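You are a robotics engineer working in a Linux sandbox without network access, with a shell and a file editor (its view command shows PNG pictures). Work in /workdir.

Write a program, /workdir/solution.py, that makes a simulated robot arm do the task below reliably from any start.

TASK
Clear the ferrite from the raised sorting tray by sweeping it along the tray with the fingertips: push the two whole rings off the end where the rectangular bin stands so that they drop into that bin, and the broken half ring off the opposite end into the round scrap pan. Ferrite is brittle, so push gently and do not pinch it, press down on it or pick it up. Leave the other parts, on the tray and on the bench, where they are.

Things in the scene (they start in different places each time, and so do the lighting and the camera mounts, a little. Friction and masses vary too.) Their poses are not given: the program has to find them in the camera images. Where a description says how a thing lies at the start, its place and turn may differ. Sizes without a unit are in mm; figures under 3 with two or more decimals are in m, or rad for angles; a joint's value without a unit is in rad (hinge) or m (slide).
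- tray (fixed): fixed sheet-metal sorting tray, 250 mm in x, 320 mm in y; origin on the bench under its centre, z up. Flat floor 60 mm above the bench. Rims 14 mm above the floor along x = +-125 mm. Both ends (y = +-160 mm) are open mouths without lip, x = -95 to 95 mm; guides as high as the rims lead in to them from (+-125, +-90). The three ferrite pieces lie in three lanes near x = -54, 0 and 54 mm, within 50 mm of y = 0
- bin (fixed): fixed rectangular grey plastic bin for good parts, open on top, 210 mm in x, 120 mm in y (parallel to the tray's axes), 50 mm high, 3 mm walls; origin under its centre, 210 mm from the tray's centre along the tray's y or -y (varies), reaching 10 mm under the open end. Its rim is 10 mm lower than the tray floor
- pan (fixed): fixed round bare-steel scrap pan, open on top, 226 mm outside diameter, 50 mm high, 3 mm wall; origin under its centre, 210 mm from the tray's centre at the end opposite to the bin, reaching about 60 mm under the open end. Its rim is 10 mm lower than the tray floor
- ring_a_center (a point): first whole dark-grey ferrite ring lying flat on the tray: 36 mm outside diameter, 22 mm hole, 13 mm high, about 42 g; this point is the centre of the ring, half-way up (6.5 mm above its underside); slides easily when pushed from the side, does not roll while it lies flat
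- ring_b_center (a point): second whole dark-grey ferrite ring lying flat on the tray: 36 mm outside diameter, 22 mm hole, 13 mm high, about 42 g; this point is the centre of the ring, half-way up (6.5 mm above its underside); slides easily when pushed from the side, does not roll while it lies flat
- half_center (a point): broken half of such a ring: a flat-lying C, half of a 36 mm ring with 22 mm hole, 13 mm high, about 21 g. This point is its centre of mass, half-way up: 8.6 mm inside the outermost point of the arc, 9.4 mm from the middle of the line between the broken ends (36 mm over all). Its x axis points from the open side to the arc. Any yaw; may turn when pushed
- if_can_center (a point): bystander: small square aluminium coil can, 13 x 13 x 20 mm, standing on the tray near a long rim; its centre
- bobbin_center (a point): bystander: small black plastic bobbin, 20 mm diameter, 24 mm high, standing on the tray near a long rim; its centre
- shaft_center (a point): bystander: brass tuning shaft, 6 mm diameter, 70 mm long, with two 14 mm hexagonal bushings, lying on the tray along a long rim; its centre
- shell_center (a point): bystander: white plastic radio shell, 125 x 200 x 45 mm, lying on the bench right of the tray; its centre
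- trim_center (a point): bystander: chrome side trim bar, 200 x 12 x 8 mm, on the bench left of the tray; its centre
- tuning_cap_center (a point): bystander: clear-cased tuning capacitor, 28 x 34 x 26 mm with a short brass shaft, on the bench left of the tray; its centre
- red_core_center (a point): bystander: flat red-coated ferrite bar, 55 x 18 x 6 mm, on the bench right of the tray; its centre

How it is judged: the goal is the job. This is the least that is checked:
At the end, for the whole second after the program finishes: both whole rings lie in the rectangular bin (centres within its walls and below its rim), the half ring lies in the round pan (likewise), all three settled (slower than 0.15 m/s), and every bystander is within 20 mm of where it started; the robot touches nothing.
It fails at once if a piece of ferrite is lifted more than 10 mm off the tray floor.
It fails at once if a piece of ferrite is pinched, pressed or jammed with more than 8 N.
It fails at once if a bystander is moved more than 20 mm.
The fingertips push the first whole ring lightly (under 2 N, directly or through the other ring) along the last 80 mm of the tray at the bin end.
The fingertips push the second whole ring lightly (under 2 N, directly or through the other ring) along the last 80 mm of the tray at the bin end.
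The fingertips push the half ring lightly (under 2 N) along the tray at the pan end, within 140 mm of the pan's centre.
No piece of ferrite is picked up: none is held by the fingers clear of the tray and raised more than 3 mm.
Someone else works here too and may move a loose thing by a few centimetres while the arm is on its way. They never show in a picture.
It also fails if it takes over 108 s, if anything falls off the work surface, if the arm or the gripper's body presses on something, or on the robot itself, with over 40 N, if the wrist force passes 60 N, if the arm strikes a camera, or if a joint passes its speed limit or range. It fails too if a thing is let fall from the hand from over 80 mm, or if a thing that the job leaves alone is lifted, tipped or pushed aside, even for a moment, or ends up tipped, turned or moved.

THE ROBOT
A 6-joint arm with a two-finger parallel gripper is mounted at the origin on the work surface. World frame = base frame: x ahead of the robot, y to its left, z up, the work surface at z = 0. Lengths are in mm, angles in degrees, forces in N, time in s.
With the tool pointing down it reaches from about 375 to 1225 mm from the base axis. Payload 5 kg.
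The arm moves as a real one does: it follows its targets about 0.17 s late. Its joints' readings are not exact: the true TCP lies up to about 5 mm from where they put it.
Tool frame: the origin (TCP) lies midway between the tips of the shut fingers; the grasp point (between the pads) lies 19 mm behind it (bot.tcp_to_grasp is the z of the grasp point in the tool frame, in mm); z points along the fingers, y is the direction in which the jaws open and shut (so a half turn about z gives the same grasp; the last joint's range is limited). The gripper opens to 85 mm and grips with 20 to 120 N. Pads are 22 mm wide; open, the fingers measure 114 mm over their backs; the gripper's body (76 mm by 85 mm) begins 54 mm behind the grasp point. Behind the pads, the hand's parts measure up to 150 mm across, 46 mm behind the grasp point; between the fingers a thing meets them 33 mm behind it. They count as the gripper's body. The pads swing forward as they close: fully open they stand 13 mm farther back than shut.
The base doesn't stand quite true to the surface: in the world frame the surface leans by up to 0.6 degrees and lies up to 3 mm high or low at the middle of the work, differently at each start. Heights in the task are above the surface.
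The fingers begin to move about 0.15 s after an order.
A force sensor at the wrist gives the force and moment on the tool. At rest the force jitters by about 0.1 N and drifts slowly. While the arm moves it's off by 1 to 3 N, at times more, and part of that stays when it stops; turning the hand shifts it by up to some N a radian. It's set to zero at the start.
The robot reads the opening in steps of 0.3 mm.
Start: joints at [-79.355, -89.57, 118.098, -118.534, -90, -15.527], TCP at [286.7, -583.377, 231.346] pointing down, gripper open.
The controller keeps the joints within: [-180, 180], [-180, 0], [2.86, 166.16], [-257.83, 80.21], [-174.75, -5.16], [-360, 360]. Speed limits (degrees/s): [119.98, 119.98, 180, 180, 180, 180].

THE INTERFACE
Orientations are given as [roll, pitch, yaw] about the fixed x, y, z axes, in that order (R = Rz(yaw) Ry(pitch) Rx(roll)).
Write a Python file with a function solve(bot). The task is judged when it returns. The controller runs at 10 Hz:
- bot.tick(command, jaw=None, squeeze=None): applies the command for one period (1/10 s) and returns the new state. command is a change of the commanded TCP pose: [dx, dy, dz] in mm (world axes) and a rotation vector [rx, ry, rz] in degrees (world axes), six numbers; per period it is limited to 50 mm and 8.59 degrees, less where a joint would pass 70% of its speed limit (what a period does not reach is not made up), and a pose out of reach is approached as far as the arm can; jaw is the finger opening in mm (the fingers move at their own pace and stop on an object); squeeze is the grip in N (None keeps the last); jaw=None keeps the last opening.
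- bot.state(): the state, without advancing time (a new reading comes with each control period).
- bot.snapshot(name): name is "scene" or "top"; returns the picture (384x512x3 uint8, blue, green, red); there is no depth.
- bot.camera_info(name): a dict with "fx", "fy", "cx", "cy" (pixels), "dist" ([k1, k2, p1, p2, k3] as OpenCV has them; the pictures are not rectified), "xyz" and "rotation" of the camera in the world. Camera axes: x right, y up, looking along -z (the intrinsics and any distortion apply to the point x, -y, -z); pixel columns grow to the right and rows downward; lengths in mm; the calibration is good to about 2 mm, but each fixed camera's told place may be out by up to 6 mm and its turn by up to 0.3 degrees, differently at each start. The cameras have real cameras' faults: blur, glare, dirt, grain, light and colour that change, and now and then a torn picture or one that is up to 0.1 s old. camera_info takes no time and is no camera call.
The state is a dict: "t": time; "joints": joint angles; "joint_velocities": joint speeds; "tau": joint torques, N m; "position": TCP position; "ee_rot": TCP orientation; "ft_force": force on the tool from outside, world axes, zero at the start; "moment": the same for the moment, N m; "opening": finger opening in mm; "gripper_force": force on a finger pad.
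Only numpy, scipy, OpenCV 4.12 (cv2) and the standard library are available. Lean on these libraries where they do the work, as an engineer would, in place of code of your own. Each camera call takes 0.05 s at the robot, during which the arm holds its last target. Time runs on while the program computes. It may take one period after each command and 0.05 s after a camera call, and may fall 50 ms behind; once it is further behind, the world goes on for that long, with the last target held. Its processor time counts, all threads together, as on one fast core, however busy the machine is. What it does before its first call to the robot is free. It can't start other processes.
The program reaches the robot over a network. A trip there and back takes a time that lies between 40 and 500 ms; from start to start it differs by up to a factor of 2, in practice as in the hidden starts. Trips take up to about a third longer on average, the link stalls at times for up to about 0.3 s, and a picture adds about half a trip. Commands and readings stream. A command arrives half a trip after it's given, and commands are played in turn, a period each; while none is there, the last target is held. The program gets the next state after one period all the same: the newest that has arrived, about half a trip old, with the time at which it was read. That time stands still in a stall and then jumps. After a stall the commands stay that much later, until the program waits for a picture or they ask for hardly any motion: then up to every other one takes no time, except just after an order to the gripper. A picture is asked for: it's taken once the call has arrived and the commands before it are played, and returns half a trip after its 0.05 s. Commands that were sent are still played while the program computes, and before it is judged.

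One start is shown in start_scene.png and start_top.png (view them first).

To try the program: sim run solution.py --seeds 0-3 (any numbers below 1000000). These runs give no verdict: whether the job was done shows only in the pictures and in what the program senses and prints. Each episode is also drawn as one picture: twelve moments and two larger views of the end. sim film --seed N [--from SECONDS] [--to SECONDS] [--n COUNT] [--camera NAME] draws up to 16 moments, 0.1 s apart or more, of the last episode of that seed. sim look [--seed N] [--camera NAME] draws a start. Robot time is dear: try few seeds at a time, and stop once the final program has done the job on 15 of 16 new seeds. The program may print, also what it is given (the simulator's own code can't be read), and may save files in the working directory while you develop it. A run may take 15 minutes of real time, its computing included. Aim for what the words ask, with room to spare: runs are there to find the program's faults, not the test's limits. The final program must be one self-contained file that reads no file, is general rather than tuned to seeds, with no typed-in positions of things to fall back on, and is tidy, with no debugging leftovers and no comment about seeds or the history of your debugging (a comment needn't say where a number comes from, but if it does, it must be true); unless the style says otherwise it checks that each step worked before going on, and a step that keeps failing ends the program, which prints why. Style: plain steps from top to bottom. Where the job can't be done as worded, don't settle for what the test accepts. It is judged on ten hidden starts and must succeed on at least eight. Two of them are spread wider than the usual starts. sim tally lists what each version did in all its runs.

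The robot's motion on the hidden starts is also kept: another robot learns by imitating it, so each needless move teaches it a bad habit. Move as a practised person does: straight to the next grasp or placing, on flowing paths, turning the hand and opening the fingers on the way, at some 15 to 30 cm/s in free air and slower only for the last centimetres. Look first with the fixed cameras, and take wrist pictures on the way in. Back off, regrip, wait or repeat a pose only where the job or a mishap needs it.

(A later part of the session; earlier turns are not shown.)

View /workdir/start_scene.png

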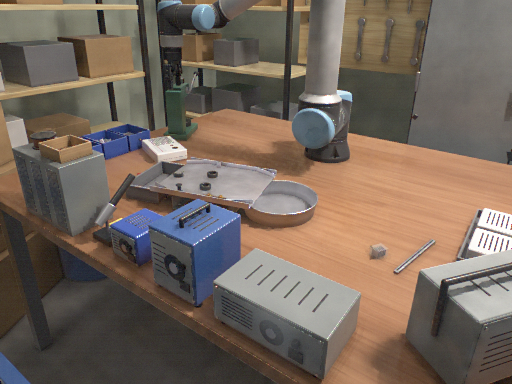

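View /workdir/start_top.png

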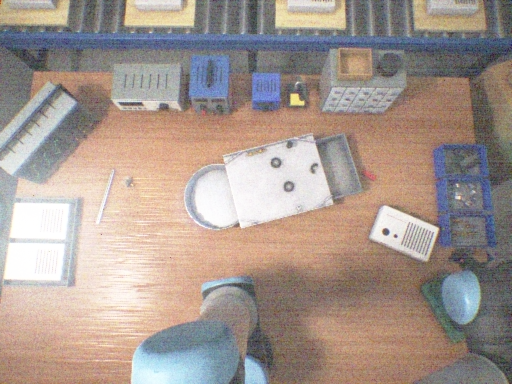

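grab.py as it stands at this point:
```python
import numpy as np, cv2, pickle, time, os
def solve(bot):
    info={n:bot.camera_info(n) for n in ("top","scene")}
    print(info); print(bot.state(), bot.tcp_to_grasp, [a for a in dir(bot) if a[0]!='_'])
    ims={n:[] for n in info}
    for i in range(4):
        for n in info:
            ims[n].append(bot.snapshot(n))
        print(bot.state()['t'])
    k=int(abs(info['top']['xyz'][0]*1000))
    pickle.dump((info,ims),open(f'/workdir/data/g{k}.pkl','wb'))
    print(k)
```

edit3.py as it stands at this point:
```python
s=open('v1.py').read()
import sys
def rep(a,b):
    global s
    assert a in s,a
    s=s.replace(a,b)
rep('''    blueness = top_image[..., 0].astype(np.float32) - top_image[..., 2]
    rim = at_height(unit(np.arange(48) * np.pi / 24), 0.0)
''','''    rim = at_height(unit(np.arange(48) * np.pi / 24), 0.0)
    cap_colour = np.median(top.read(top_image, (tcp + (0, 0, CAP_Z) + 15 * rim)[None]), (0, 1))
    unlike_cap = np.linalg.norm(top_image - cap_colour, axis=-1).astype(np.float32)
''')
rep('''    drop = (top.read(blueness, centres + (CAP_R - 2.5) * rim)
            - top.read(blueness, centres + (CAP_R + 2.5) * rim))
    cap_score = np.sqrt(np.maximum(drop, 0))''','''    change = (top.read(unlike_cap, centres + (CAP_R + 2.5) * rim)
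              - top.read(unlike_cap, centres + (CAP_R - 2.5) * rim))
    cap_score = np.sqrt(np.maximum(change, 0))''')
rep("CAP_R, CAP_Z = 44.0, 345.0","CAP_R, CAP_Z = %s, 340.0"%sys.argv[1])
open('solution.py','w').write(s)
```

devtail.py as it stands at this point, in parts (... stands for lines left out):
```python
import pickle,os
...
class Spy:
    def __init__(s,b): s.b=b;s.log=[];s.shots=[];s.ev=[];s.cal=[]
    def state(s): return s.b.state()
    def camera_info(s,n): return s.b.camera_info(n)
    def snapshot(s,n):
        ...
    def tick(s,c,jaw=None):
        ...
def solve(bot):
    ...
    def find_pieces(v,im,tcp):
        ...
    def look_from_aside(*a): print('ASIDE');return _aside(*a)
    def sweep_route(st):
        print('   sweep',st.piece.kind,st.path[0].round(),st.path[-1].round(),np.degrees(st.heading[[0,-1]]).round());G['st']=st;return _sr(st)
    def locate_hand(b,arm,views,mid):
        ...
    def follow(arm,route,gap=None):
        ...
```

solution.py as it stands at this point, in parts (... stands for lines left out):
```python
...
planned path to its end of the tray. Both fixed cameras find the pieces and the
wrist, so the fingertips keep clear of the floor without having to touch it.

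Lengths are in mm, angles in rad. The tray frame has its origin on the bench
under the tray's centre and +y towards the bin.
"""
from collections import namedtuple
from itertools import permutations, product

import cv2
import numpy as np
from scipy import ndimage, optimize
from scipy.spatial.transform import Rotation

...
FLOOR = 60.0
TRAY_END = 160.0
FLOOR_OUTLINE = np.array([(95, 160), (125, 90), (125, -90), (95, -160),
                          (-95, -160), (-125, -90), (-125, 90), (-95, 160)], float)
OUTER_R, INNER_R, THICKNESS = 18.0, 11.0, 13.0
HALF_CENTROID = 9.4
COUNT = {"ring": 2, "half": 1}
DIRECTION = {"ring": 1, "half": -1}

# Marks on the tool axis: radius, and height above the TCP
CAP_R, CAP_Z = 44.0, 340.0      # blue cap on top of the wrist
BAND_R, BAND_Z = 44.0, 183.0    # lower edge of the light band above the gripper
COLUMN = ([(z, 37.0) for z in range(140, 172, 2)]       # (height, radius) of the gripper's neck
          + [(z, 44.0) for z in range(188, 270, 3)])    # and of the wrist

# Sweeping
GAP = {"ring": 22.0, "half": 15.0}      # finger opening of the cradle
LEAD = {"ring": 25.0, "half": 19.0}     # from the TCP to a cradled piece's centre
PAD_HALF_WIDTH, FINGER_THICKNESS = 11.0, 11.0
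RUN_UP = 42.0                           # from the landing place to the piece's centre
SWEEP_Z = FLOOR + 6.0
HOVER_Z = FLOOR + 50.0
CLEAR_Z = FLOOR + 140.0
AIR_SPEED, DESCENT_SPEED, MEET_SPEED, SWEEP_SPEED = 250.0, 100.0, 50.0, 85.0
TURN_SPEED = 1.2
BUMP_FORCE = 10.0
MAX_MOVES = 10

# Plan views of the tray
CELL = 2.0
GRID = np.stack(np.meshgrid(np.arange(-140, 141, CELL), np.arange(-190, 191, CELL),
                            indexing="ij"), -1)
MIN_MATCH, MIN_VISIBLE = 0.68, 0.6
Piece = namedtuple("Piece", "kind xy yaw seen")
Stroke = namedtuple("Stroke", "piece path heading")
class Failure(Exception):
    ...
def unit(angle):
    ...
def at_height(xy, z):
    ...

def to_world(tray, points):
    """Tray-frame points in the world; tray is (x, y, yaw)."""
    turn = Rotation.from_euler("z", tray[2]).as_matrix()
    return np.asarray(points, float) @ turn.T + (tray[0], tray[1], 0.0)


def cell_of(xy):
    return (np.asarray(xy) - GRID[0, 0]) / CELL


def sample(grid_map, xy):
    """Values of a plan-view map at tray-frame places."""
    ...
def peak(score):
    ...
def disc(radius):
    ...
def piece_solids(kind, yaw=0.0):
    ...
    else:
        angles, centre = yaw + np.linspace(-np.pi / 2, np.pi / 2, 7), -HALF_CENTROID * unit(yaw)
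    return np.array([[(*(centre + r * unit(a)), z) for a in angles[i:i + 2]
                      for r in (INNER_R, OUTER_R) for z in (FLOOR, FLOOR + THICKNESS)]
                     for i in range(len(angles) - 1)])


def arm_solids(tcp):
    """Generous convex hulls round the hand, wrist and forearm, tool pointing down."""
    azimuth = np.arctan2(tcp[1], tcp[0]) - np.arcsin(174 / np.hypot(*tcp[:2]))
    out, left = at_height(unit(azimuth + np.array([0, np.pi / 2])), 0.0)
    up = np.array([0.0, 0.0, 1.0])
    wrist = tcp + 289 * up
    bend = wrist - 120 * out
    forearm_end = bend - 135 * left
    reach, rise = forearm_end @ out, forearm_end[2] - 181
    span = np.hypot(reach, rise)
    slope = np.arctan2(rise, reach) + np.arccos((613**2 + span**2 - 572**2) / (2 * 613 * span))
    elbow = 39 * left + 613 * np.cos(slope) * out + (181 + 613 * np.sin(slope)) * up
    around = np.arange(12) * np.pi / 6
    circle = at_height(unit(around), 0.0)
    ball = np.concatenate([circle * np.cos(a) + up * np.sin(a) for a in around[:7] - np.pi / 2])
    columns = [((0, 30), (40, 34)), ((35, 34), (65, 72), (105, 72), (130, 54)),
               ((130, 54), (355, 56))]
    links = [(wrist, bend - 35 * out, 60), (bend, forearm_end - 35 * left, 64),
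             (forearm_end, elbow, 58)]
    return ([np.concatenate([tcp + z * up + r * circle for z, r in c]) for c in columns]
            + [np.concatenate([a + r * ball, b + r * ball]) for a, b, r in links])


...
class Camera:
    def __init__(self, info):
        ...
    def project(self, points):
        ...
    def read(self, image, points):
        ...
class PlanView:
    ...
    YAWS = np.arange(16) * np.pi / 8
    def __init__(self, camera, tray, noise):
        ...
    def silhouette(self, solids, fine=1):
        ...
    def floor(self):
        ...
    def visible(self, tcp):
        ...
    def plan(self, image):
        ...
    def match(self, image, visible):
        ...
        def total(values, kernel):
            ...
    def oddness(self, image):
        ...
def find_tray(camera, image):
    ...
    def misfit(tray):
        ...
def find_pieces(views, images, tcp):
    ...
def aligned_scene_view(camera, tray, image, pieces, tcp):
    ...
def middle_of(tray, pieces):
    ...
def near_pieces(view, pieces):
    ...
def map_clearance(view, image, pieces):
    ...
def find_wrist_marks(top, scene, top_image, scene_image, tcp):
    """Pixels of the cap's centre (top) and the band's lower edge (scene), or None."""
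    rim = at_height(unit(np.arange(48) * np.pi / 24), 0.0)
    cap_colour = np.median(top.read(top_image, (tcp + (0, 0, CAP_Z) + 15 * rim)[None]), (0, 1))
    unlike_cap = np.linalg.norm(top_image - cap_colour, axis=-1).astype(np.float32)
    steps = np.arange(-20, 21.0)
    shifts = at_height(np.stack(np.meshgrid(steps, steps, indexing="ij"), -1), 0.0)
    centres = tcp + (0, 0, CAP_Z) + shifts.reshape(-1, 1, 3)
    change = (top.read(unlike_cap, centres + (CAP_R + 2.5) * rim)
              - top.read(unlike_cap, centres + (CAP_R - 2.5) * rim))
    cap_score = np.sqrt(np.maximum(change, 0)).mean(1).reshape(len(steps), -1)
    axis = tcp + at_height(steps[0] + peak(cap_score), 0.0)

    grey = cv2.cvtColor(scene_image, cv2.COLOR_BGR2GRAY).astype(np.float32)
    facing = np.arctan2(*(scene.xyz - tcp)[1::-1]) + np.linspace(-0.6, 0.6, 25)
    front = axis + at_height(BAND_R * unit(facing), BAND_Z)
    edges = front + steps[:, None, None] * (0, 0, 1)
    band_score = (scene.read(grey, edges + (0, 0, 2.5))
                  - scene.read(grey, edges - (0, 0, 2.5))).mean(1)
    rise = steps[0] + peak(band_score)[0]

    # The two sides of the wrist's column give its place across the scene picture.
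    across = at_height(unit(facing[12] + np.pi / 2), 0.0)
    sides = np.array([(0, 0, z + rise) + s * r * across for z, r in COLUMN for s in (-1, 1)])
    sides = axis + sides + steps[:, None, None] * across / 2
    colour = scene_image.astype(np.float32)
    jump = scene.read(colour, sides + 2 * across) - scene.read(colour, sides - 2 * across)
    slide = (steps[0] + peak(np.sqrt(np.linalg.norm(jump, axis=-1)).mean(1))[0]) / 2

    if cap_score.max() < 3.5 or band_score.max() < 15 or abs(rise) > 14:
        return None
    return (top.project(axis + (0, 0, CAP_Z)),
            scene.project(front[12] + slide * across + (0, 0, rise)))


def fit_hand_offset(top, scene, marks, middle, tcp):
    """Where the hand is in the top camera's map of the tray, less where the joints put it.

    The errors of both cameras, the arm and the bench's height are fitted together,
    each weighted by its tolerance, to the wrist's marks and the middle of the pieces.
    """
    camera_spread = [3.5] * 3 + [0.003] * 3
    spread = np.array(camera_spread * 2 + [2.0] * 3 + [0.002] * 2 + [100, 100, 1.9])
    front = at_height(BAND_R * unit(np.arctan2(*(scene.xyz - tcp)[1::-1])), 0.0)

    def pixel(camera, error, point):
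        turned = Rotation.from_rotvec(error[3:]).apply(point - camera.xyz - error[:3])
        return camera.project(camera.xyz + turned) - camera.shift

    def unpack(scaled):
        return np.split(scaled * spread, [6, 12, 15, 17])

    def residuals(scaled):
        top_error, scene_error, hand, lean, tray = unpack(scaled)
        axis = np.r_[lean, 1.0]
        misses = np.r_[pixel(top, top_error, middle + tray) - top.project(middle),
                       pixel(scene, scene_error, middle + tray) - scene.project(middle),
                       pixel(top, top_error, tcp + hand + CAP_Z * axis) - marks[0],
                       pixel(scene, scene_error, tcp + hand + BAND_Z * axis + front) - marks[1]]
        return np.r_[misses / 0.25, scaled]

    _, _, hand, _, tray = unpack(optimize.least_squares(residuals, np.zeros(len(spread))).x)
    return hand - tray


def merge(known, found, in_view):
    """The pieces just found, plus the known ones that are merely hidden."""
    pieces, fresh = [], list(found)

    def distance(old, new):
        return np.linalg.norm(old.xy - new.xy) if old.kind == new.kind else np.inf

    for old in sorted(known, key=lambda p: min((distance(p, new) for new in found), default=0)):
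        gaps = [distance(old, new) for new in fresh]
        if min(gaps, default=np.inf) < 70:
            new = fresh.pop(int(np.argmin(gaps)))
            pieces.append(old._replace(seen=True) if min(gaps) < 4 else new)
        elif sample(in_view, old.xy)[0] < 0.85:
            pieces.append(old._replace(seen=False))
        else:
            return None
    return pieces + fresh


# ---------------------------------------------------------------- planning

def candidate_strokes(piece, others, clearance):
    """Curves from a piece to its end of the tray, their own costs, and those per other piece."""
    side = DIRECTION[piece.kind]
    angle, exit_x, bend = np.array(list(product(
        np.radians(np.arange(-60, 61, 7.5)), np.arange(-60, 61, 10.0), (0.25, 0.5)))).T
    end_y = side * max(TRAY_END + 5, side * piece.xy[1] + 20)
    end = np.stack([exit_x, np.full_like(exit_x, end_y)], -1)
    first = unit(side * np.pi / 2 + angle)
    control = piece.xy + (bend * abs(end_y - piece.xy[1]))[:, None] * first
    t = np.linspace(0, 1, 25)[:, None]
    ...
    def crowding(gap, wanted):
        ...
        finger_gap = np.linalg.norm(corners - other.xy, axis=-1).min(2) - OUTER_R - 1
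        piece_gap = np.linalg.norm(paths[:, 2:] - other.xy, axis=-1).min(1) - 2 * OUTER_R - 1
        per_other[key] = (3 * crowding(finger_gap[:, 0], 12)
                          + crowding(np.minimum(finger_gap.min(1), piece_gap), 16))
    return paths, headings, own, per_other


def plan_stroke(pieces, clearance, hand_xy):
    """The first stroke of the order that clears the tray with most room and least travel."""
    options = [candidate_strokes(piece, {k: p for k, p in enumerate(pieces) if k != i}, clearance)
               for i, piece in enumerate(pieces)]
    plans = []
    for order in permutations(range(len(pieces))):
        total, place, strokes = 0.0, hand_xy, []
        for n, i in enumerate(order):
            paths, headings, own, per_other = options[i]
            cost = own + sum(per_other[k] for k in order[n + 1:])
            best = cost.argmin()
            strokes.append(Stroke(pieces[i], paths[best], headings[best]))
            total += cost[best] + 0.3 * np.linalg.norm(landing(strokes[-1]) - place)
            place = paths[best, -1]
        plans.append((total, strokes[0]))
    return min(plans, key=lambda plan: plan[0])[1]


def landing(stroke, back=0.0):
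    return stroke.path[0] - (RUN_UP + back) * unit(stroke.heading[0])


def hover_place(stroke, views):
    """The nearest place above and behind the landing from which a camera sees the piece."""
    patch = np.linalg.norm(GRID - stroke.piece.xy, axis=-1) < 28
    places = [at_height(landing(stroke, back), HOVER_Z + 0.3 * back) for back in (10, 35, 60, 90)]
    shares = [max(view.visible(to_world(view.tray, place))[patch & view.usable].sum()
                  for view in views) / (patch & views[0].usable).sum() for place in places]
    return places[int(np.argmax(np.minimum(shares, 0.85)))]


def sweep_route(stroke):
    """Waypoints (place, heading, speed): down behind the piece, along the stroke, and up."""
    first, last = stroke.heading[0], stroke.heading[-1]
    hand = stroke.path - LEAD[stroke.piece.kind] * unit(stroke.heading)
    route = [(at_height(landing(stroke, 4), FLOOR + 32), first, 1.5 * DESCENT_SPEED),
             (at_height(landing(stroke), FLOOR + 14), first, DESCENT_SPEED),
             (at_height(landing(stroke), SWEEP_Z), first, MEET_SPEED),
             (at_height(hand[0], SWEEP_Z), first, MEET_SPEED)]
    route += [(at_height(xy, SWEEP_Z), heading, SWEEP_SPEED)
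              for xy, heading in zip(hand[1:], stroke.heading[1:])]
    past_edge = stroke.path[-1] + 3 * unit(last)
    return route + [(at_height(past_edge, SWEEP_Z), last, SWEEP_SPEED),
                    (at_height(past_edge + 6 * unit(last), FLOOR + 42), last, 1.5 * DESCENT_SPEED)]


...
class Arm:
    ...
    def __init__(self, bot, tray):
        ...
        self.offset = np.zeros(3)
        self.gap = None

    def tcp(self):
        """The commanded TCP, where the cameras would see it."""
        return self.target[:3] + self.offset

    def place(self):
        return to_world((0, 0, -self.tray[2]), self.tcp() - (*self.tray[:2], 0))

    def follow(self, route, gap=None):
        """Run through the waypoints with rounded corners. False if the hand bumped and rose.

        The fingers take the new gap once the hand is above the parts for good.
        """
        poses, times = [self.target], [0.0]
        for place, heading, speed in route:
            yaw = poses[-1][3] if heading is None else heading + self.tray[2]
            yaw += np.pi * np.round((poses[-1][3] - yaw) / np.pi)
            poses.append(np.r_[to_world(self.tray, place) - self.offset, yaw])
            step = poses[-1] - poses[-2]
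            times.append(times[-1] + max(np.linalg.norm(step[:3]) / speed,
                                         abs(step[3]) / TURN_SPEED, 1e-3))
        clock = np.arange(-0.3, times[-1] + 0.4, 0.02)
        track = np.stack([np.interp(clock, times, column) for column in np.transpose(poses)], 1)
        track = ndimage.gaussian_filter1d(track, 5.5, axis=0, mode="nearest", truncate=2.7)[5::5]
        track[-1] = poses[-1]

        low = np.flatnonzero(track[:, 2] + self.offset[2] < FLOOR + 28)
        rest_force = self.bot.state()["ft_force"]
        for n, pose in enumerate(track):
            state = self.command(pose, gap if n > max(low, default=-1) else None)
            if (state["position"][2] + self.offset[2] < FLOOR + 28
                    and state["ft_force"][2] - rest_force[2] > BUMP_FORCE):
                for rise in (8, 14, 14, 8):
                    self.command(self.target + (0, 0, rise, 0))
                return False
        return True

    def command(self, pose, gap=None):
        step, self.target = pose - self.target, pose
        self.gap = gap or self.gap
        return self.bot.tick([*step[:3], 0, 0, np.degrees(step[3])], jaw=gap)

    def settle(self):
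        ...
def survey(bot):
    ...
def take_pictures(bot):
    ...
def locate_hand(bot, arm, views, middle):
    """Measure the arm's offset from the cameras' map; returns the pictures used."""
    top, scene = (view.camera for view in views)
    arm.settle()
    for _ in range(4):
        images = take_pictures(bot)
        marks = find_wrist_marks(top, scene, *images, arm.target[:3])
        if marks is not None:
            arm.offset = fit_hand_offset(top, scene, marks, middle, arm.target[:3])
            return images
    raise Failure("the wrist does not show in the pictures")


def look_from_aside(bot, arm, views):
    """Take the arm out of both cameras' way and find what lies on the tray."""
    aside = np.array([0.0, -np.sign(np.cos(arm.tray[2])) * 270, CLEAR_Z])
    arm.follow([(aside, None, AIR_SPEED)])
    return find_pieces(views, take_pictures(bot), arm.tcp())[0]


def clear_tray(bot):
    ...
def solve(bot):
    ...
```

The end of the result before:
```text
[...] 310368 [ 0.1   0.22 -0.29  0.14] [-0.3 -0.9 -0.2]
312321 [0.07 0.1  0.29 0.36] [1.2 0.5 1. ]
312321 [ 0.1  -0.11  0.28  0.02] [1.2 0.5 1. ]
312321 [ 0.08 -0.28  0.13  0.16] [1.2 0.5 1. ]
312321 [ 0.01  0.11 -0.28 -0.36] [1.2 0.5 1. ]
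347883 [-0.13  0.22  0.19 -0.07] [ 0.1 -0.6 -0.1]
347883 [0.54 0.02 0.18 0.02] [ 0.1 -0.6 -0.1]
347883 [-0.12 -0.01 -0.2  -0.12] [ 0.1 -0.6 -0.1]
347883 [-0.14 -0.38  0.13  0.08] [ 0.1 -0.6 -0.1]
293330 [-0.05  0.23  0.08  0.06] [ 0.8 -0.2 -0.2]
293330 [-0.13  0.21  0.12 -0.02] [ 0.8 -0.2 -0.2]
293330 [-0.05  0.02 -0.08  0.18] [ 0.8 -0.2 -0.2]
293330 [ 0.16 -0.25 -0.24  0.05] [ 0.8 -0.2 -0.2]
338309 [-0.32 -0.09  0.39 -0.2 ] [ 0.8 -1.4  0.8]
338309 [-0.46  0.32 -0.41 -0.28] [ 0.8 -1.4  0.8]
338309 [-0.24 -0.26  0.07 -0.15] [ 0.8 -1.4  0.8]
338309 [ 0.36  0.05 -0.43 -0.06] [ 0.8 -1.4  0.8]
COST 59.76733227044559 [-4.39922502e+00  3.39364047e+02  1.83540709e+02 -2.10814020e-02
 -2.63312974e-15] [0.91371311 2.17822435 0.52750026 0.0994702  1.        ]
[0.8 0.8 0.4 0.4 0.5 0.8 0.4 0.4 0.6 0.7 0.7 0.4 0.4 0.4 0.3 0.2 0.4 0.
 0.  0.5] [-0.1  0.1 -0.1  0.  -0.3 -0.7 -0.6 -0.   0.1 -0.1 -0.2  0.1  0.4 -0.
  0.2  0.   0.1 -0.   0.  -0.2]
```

```bash
cd /workdir; cat > edit3.py <<'E'
s=open('v1.py').read()
import sys
s=s.replace("blueness = top_image[..., 0].astype(np.float32) - top_image[..., 2]","cyan = top_image.astype(np.float32) @ np.float32(%s)"%sys.argv[2]).replace("top.read(blueness","top.read(cyan")
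s=s.replace("CAP_R, CAP_Z = 44.0, 345.0","CAP_R, CAP_Z = %s, 333.0"%sys.argv[1]).replace("cap_score.max() < 3.5","cap_score.max() < 2.0")
open('solution.py','w').write(s)
E
i=0;for w in "[1,0,-1]" "[0,1,-1]" "[-0.3,1.3,-1]" "[-0.3,1.45,-1]"; do for r in 43.0 45.0; do i=$((i+1)); python3 edit3.py $r "$w"; python3 cal.py > cal$i.txt; echo $i $w $r $(grep COST cal$i.txt) $(grep 'touch est' cal$i.txt | awk '{s+=$NF;q+=$NF*$NF}END{print s/NR,sqrt(q/NR-(s/NR)^2),NR}'); done; done
```

```text
1 [1,0,-1] 43.0 COST 92.14412466974593 [-1.82062950e+00 3.32809187e+02 1.82682522e+02 -9.59780483e-03 58.6222 1.08775 27
2 [1,0,-1] 45.0 COST 48.20104656789456 [-1.84562683e+00 3.31542098e+02 1.82889377e+02 -1.21572918e-02 58.6037 0.784801 27
3 [0,1,-1] 43.0 COST 48.060827117418 [-2.94718874e+00 3.37230374e+02 1.83057621e+02 -1.05138395e-02 59.1556 0.9803 27
4 [0,1,-1] 45.0 COST 37.826330148464955 [-2.36458449e+00 3.35406960e+02 1.82819483e+02 -1.35999202e-02 58.9259 0.746643 27
5 [-0.3,1.3,-1] 43.0 COST 47.062287113579394 [-3.53105762e+00 3.40390309e+02 1.83000513e+02 -1.42302556e-02 59.3667 0.989201 27
6 [-0.3,1.3,-1] 45.0 COST 36.08857498748021 [-2.64979693e+00 3.37187205e+02 1.82761379e+02 -1.52557148e-02 59.0519 0.73352 27
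7 [-0.3,1.45,-1] 43.0 COST 47.807473436063596 [-3.70750438e+00 3.40143975e+02 1.83124678e+02 -1.65022695e-02 59.3889 1.09792 27
8 [-0.3,1.45,-1] 45.0 COST 36.290337621563374 [-2.93080533e+00 3.37559159e+02 1.82864475e+02 -1.53226878e-02 59.0889 0.775712 27
```

```bash
cd /workdir; python3 edit3.py 45.0 "([-0.3, 1.3, -1.0])"; cat > edit4.py <<'E'
s=open('solution.py').read()
def rep(a,b):
    global s
    assert a in s,a
    s=s.replace(a,b)
def sub(a,b,new):
    global s
    i=s.index(a);j=s.index(b,i) if b else len(s);s=s[:i]+new+s[j:]
rep("np.float32(([-0.3, 1.3, -1.0]))","np.float32([-0.3, 1.3, -1.0])")
sub("# Marks on the tool axis","COLUMN =",'''# Marks on the wrist: radius, and height above the TCP
CAP_R, CAP_Z = 45.0, 337.0      # light blue cap on top
CAP_INSET = 2.6                 # its outline's centre lies this far inward of the tool axis
BAND_R, BAND_Z = 44.0, 182.8    # lower edge of the light band above the gripper
''')
sub("def arm_solids","    up = np.array",'''def arm_axes(tcp):
    """Level unit vectors along the arm's plane and to its left."""
    azimuth = np.arctan2(tcp[1], tcp[0]) - np.arcsin(174 / np.hypot(*tcp[:2]))
    return at_height(unit(azimuth + np.array([0, np.pi / 2])), 0.0)


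def cap_from_tcp(tcp):
    return (0, 0, CAP_Z) - CAP_INSET * arm_axes(tcp)[0]


def arm_solids(tcp):
    """Generous convex hulls round the hand, wrist and forearm, tool pointing down."""
    out, left = arm_axes(tcp)
''')
rep("centres = tcp + (0, 0, CAP_Z) + shifts","centres = tcp + cap_from_tcp(tcp) + shifts")
rep("top.project(axis + (0, 0, CAP_Z))","top.project(axis + cap_from_tcp(tcp))")
rep('''    front = at_height(BAND_R * unit(np.arctan2(*(scene.xyz - tcp)[1::-1])), 0.0)
''','''    cap = tcp + cap_from_tcp(tcp)
    band = tcp + at_height(BAND_R * unit(np.arctan2(*(scene.xyz - tcp)[1::-1])), BAND_Z)
''')
rep("axis = np.r_[lean, 1.0]","lean = np.r_[lean, 0.0]")
rep("tcp + hand + CAP_Z * axis)","cap + hand + CAP_Z * lean)")
rep("tcp + hand + BAND_Z * axis + front)","band + hand + BAND_Z * lean)")
sub("    _, _, hand, _, tray = unpack(","\n\n\ndef merge",'''    fit = optimize.least_squares(residuals, np.zeros(len(spread)))
    _, _, hand, _, tray = unpack(fit.x)
    return hand - tray if fit.cost < 12 else None''')
rep("to the wrist's marks and the middle of the pieces.\n","to the wrist's marks and the middle of the pieces.\n    None if errors within the tolerances cannot explain the marks.\n")
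rep('''        if marks is not None:
            arm.offset = fit_hand_offset(top, scene, marks, middle, arm.target[:3])
            return images
    raise Failure("the wrist does not show in the pictures")''','''        offset = marks and fit_hand_offset(top, scene, marks, middle, arm.target[:3])
        if offset is not None:
            arm.offset = offset
            return images
    raise Failure("the wrist cannot be located in the pictures")''')
sub("def merge","# ------",'''def merge(known, found, in_view):
    """The pieces just found, plus the known ones that are merely hidden; None if in doubt."""
    def distance(a, b):
        return np.linalg.norm(a.xy - b.xy)

    def plainly_visible(piece):
        return sample(in_view, piece.xy)[0] > 0.85

    pieces, news, missing = [], list(found), []
    for old in known:
        same = [p for p in news if p.kind == old.kind and distance(p, old) < 7]
        news = [p for p in news if not any(p is s for s in same)]
        (pieces if same else missing).append(old._replace(seen=bool(same)))
    for new in news:
        mistaken = any(p.kind != new.kind and distance(p, new) < 25 for p in missing)
        if mistaken or not plainly_visible(new):
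            return None
        moved = [p for p in missing if p.kind == new.kind and distance(p, new) < 70]
        origin = max(moved, key=plainly_visible, default=None)
        missing = [p for p in missing if p is not origin]
    pieces += news + missing
    too_many = any(sum(p.kind == kind for p in pieces) > n for kind, n in COUNT.items())
    return None if too_many or any(map(plainly_visible, missing)) else pieces


''')
rep("total, place, strokes = 0.0, hand_xy, []","total, place, strokes = (0.0 if pieces[order[0]].seen else 300.0), hand_xy, []")
sub("    def follow(self","        poses, times",'''    def follow(self, route, next_gap=None):
        """Run through (place, heading, speed) waypoints with rounded corners.

        The fingers take next_gap once the hand is above the parts for good.
        Returns False if the hand bumped into something and rose clear instead.
        """
''')
rep('''            state = self.command(pose, gap if n > max(low, default=-1) else None)
''','''            if next_gap is not None and n > max(low, default=-1):
                self.gap = next_gap
            state = self.command(pose)
''')
rep("def command(self, pose, gap=None)","def command(self, pose)")
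rep("        self.gap = gap or self.gap\n","")
rep("jaw=gap)","jaw=self.gap)")
sub("    def place(self)","    def follow",'''    def place(self):
        return to_tray(self.tray, self.tcp())

''')
rep("def cell_of",'''def to_tray(tray, point):
    return to_world((0, 0, -tray[2]), np.subtract(point, (tray[0], tray[1], 0.0)))


def cell_of''')
sub("def look_from_aside","def solve",'''def look_from_aside(bot, arm, views, expected):
    """Take the arm out of both cameras' way and find what lies on the tray."""
    aside = to_tray(arm.tray, (arm.tray[0], arm.tray[1] - 280, CLEAR_Z))
    arm.follow([(aside, None, AIR_SPEED)])
    for _ in range(3):
        pieces, _ = find_pieces(views, take_pictures(bot), arm.tcp())
        if len(pieces) >= expected:
            return pieces
    print("A piece is no longer on the tray, though its sweep was not completed.")
    return pieces


def clear_tray(bot):
    # 1. Look at the tray.
    tray, views, pieces, clearance = survey(bot)
    arm = Arm(bot, tray)

    # 2. Go above the first piece, and see exactly where the hand is.
    stroke = plan_stroke(pieces, clearance, arm.place())
    arm.follow([hover_waypoint(stroke, views)], GAP[stroke.piece.kind])
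    images = locate_hand(bot, arm, views, middle_of(tray, pieces))

    for sweeps in count():
        # 3. Check that what was swept is gone, and where the rest lies now.
        expected = len(pieces)
        pieces = merge(pieces, *find_pieces(views, images, arm.tcp()))
        stroke = plan_stroke(pieces, clearance, arm.place()) if pieces else None
        if pieces is None or (stroke and not stroke.piece.seen):
            pieces = look_from_aside(bot, arm, views, expected)
            stroke = plan_stroke(pieces, clearance, arm.place()) if pieces else None
        if not pieces:
            print("The tray is clear.")
            return
        if sweeps == MAX_SWEEPS:
            raise Failure(f"ferrite is still on the tray after {sweeps} sweeps")

        # 4. Sweep the next piece off its end of the tray.
        arm.gap = GAP[stroke.piece.kind]
        route = sweep_route(stroke, arm.place())

        # 5. Flow on to above the piece after it, or up and out of the cameras' way.
        remaining = [p._replace(seen=True) for p in pieces if p is not stroke.piece]
        end, next_gap = route[-1][0], None
        if remaining:
            following = plan_stroke(remaining, clearance, end)
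            route.append(hover_waypoint(following, views))
            next_gap = GAP[following.piece.kind]
        else:
            route.append((np.array([end[0], 1.3 * end[1], CLEAR_Z]), None, AIR_SPEED))
        if arm.follow(route, next_gap):
            pieces = remaining
        else:
            print("The fingertips touched the tray; going on 2.5 mm higher.")
            arm.offset[2] -= 2.5
        images = take_pictures(bot)


''')
rep("MAX_MOVES = 10","MAX_SWEEPS = 7")
rep("import permutations","import count, permutations")
rep("clearance, hand_xy):","clearance, hand):");rep("300.0), hand_xy, []","300.0), hand[:2], []")
rep("def hover_place(","def hover_waypoint(")
rep("return places[int(np.argmax(np.minimum(shares, 0.85)))]","return places[np.argmax(np.minimum(shares, 0.85))], stroke.heading[0], AIR_SPEED")
sub("def sweep_route","    route += [(at_height(xy",'''def sweep_route(stroke, start):
    """Waypoints down behind the piece, along the stroke, over the edge and up."""
    first, last = stroke.heading[0], stroke.heading[-1]
    hand = stroke.path - LEAD[stroke.piece.kind] * unit(stroke.heading)
    route = []
    if np.linalg.norm(landing(stroke) - start[:2]) > 45:
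        route.append((at_height(landing(stroke, 12), HOVER_Z), first, AIR_SPEED))
    route += [(at_height(landing(stroke, 3), FLOOR + 34), first, 1.5 * DESCENT_SPEED),
              (at_height(landing(stroke), FLOOR + 14), first, DESCENT_SPEED),
              (at_height(landing(stroke), SWEEP_Z), first, MEET_SPEED),
              (at_height(hand[0], SWEEP_Z), first, MEET_SPEED)]
''')
open('solution.py','w').write(s)
t=open('devtail.py').read()
t=t.replace("def sweep_route(st):","def sweep_route(st,h):").replace("_sr(st)","_sr(st,h)")
open('devtail.py','w').write(t)
E
python3 edit4.py; python3 cal.py | head -28
cat > t7.py <<'E'
import pickle,glob,cv2,numpy as np
from solution import *
for f in glob.glob('data/g*.pkl'):
    i,m=pickle.load(open(f,'rb'))
    for n in m:
        M=np.median(m[n],0);print([round(float(cv2.blur(abs(cv2.blur(a-M,(3,3))).mean((1,2)),(1,9)).max()),1) for a in m[n]],end=' ')
    print()
T=[]
for f in sorted(glob.glob('data/r*.pkl')):
    d=pickle.load(open(f,'rb'));T.append(np.hstack([d['shots'][0][1][90:290],d['fin'][0][90:290]]))
cv2.imwrite('a.png',np.vstack(T))
E
python3 t7.py
```

View /workdir/a.png

```text
319858 [527. -30.  60.] [ 7.9 -1.5 -0.1] touch est 60.3
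312206 [520. -51.  58.] [-3.9  6.9  0.8] touch est 58.7
311431 [601. -18.  57.] [ 9.  -1.9  1.7] touch est 59.0
314520 [560. 162. 113.] [ 3.3 -3.3  3.6] touch est 60.0
314520 [707. -90. 112.] [ 2.2 -6.3  3.3] touch est 59.7
314520 [672. 169. 112.] [ 3.  -5.1  3.1] touch est 59.5
314520 [ 708. -168.  199.] [ 1.7 -4.6  3.6] touch est 60.0
310368 [690. -36. 113.] [-3.  -4.8 -1.5] touch est 58.2
310368 [628. 174. 117.] [-1.5 -3.7 -1. ] touch est 58.7
310368 [589. -65. 117.] [-2.2 -3.8 -1.7] touch est 58.0
310368 [495. 312. 204.] [-1.1 -2.6  0.7] touch est 60.4
312321 [610.  20. 113.] [-0.2 -2.7  2.4] touch est 59.7
312321 [677.  55. 113.] [-0.4 -2.8  1.5] touch est 58.8
312321 [577. -96. 113.] [-0.5 -2.5  2.1] touch est 59.5
312321 [630. 293. 200.] [-0.1 -1.1  1.4] touch est 58.8
347883 [625.  32. 113.] [ 0.2 -2.9  0. ] touch est 59.6
347883 [660.  95. 115.] [-0.3 -3.1 -0. ] touch est 59.5
347883 [606. 133. 115.] [-0.3 -2.   0.3] touch est 59.9
347883 [ 619. -200.  202.] [-0.2 -3.3  0.3] touch est 59.8
293330 [624.  92. 113.] [ 0.5 -3.7 -0.6] touch est 59.8
293330 [607. 116. 116.] [ 0.7 -3.6 -0.7] touch est 59.7
293330 [573. 143. 116.] [ 0.2 -3.5 -0.5] touch est 60.0
293330 [ 530. -135.  203.] [-1.1 -3.8 -0.8] touch est 59.7
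338309 [612.  28. 113.] [ 1.9 -5.4  1.4] touch est 58.6
338309 [525. 181. 114.] [ 2.3 -3.1  0.8] touch est 58.0
338309 [637. -78. 114.] [ 0.8 -5.5  1.6] touch est 58.8
338309 [572. 296. 201.] [ 2.9 -2.7  1. ] touch est 58.2
319858 [0.05 0.07 0.05 0.15] [ 0.9 -0.2  0.1]
[0.1, 0.1, 0.1, 0.1] [6.1, 8.3, 6.4, 6.3] 
[3.0, 11.4, 1.9, 5.5] [12.4, 5.7, 2.3, 5.7] 
[0.2, 0.2, 0.2, 0.2] [0.5, 2.9, 0.5, 2.2] 
[0.9, 0.9, 0.7, 0.8] [7.0, 4.4, 1.8, 2.2] 
[0.2, 0.2, 0.2, 0.2] [10.2, 14.1, 10.8, 15.1] 
[2.6, 4.3, 4.2, 2.3] [4.3, 3.0, 5.4, 1.5]
```

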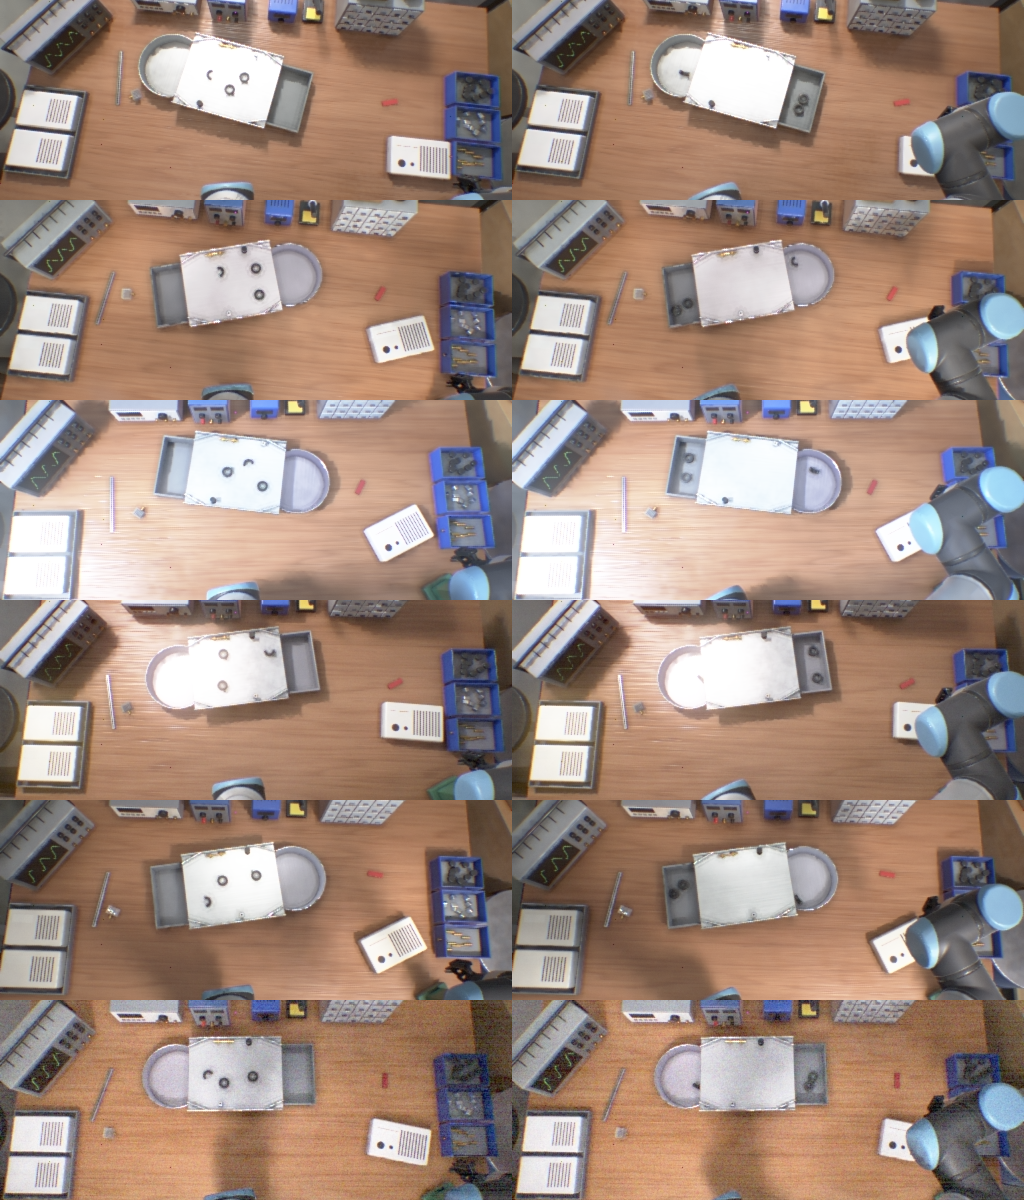

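```bash
cd /workdir; cat > grab.py <<'E'
import pickle
def solve(bot):
    info={n:bot.camera_info(n) for n in ("top","scene")}
    ims={n:[bot.snapshot(n)] for n in info}
    k=int(abs(info['top']['xyz'][0]*1000))
    pickle.dump((info,ims),open(f'/workdir/data/s{k}.pkl','wb'));print('id',k)
E
sim run grab.py --seeds 100-131 > outs.txt
cat > t8.py <<'E'
from solution import *
import pickle,re
class B:
    def __init__(s,i,m):s.i,s.m=i,m
    def state(s):return dict(position=np.array([286.7,-583.4,231.3]))
    def camera_info(s,n):return s.i[n]
    def snapshot(s,n):return s.m[n][0]
out=[];tcp=np.array([286.7,-583.4,231.3])
for sd,f in enumerate(re.findall(r'id (\d+)',open('outs.txt').read()),100):
    info,ims=pickle.load(open(f'data/s{f}.pkl','rb'))
    try: tray,(tv,sv),P,cl=survey(B(info,ims))
    except Failure as e: print(sd,f,'FAIL',e);out.append(cv2.resize(np.hstack([ims['top'][0],ims['scene'][0]]),(573,211)));continue
    sc=[]
    for v,n in((tv,'top'),(sv,'scene')):
        s,sh=v.match(ims[n][0],v.visible(tcp));sc.append([round(float(ndimage.maximum_filter(s[v.shapes.index((p.kind,p.yaw))],3)[tuple(np.rint(cell_of(p.xy)).astype(int))]),2) for p in P])
        far=np.all([np.linalg.norm(GRID-p.xy,axis=-1)>30 for p in P],0)&(abs(GRID[...,0])<100);sc.append(round(float(((s-.15*(1-sh))*(sh>.6)*far).max()),2))
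    print(sd,f,tray[:2].round(),round(np.degrees(tray[2])),round(find_tray(tv.camera,ims['top'][0])[1],2),sc,sv.camera.shift.round(1))
    a=tv.plan(ims['top'][0]);a[cl<0]=a[cl<0]//2+np.uint8([0,0,120]);c=sv.plan(ims['scene'][0]);c[~sv.usable]//=2
    a=cv2.resize(a,None,fx=1.5,fy=1.5);c=cv2.resize(c,None,fx=1.5,fy=1.5)
    R=list(P);h=to_tray(tray,tcp)
    for n in range(3):
        st=plan_stroke(R,cl,h);R=[p for p in R if p is not st.piece];h=st.path[-1]
        pts=np.int32(cell_of(np.vstack([landing(st),st.path]))[:,::-1]*1.5);cv2.polylines(a,[pts],False,(0,160,0));cv2.putText(a,str(n),tuple(pts[0].tolist()),0,.5,(255,0,0),2)
    cv2.putText(c,str(sd),(2,16),0,.6,(0,255,255),2);out.append(cv2.resize(np.hstack([a,c]),(573,211)))
for o,k in(('a',0),('b',16)):cv2.imwrite(o+'.png',np.vstack([np.hstack(out[i:i+2]) for i in range(k,k+16,2)]))
E
python3 t8.py
```

View /workdir/a.png

View /workdir/b.png

```text
100 335836 [560.  45.] 4 0.51 [[0.94, 0.91, 0.89], 0.59, [0.74, 0.83, 0.85], 0.39] [3.  0.6]
101 305745 [467.  92.] -9 0.52 [[0.94, 0.92, 0.89], 0.5, [0.86, 0.9, 0.85], 0.48] [-0.4  1.7]
102 311544 [615. -84.] 173 0.35 [[0.94, 0.93, 0.91], 0.51, [0.82, 0.78, 0.73], 0.47] [-0.   0.8]
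103 317267 [ 557. -112.] 12 0.45 [[0.93, 0.92, 0.86], 0.48, [0.74, 0.82, 0.83], 0.54] [-3.3  0.4]
104 341289 [591.  23.] 5 0.56 [[0.96, 0.94, 0.91], 0.53, [0.89, 0.91, 0.91], 0.5] [-1.2  1.2]
105 313582 [640. -63.] 166 0.34 [[0.91, 0.89, 0.86], 0.55, [0.87, 0.84, 0.85], 0.41] [-0.8 -4.3]
106 301964 [643. -29.] 173 0.51 [[0.95, 0.93, 0.93], 0.56, [0.87, 0.8, 0.86], 0.47] [ 0.7 -0.1]
107 309424 [524. -65.] -10 0.51 [[0.93, 0.93, 0.89], 0.54, [0.85, 0.84, 0.89], 0.5] [0.2 2.1]
108 319663 [444. 146.] 183 0.39 [[0.93, 0.92, 0.82], 0.59, [0.88, 0.9, 0.8], 0.38] [ 2.3 -1.8]
109 312474 [609. -41.] 190 0.39 [[0.85, 0.82, 0.72], 0.52, [0.76, 0.23, 0.53], 0.34] [3.6 0.7]
110 305185 [ 522. -145.] 3 0.31 [[0.92, 0.91, 0.78], 0.53, [0.83, 0.84, 0.78], 0.48] [-0.7  3.7]
111 342054 [ 506. -172.] 5 0.46 [[0.92, 0.91, 0.85], 0.51, [0.9, 0.83, 0.91], 0.51] [2.6 0.1]
112 298945 [565. 111.] 180 0.41 [[0.85, 0.85, 0.84], 0.68, [0.87, 0.81, 0.86], 0.43] [-3.3  0.9]
113 315996 [580. -90.] -5 0.47 [[0.94, 0.93, 0.88], 0.57, [0.87, 0.83, 0.9], 0.47] [ 1.6 -1. ]
114 332880 [479. 152.] 177 0.47 [[0.86, 0.86, 0.85], 0.55, [0.79, 0.79, 0.72], 0.48] [3.6 2.4]
115 307939 [511.  -7.] 191 0.29 [[0.87, 0.87, 0.83], 0.6, [0.86, 0.89, 0.89], 0.49] [-3.   0.8]
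116 337362 FAIL only 2 pieces of ferrite show on the tray
117 328542 [547.  -7.] -12 0.5 [[0.93, 0.88, 0.87], 0.6, [0.81, 0.72, 0.79], 0.52] [-1.  -0.1]
118 314718 [562. 149.] 170 0.45 [[0.93, 0.92, 0.87], 0.48, [0.75, 0.74, 0.75], 0.44] [-0.7  0.5]
119 336753 [543.  33.] -13 0.39 [[0.95, 0.92, 0.91], 0.5, [0.7, 0.76, 0.64], 0.5] [-2.3 -2.2]
120 331041 [576. -28.] 6 0.43 [[0.93, 0.93, 0.92], 0.48, [0.79, 0.77, 0.78], 0.47] [1.5 1.4]
121 315369 [557. -36.] 183 0.5 [[0.93, 0.85, 0.83], 0.7, [0.8, 0.87, 0.88], 0.46] [2.5 2.5]
122 304765 [631. -19.] -3 0.38 [[0.91, 0.91, 0.86], 0.64, [0.87, 0.87, 0.85], 0.41] [0.  3.4]
123 324556 [595.  88.] 187 0.32 [[0.93, 0.92, 0.88], 0.6, [0.84, 0.84, 0.76], 0.4] [-0.1 -1.7]
124 355729 [493.  42.] 8 0.47 [[0.93, 0.92, 0.9], 0.5, [0.82, 0.85, 0.83], 0.52] [4.4 0.3]
125 307541 [469.  54.] 169 0.35 [[0.86, 0.83, 0.82], 0.43, [0.85, 0.84, 0.86], 0.51] [-0.3  0.8]
126 319652 [516. 122.] 17 0.41 [[0.95, 0.9, 0.89], 0.49, [0.87, 0.9, 0.9], 0.48] [3.1 1.7]
127 315367 [511.  53.] 14 0.3 [[0.89, 0.88, 0.84], 0.51, [0.73, 0.64, 0.7], 0.45] [ 0.  -0.9]
128 346582 [590. 101.] 182 0.5 [[0.94, 0.94, 0.93], 0.56, [0.82, 0.78, 0.82], 0.47] [1.9 1.7]
129 328942 [628.  -6.] 183 0.47 [[0.93, 0.89, 0.88], 0.6, [0.85, 0.87, 0.88], 0.43] [-2.8 -1. ]
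130 313779 [542.  41.] -9 0.51 [[0.92, 0.91, 0.88], 0.52, [0.83, 0.86, 0.88], 0.47] [ 0.1 -1.6]
131 309698 [595. -88.] 190 0.52 [[0.93, 0.93, 0.85], 0.56, [0.78, 0.81, 0.9], 0.46] [-0.8  3.9]
```

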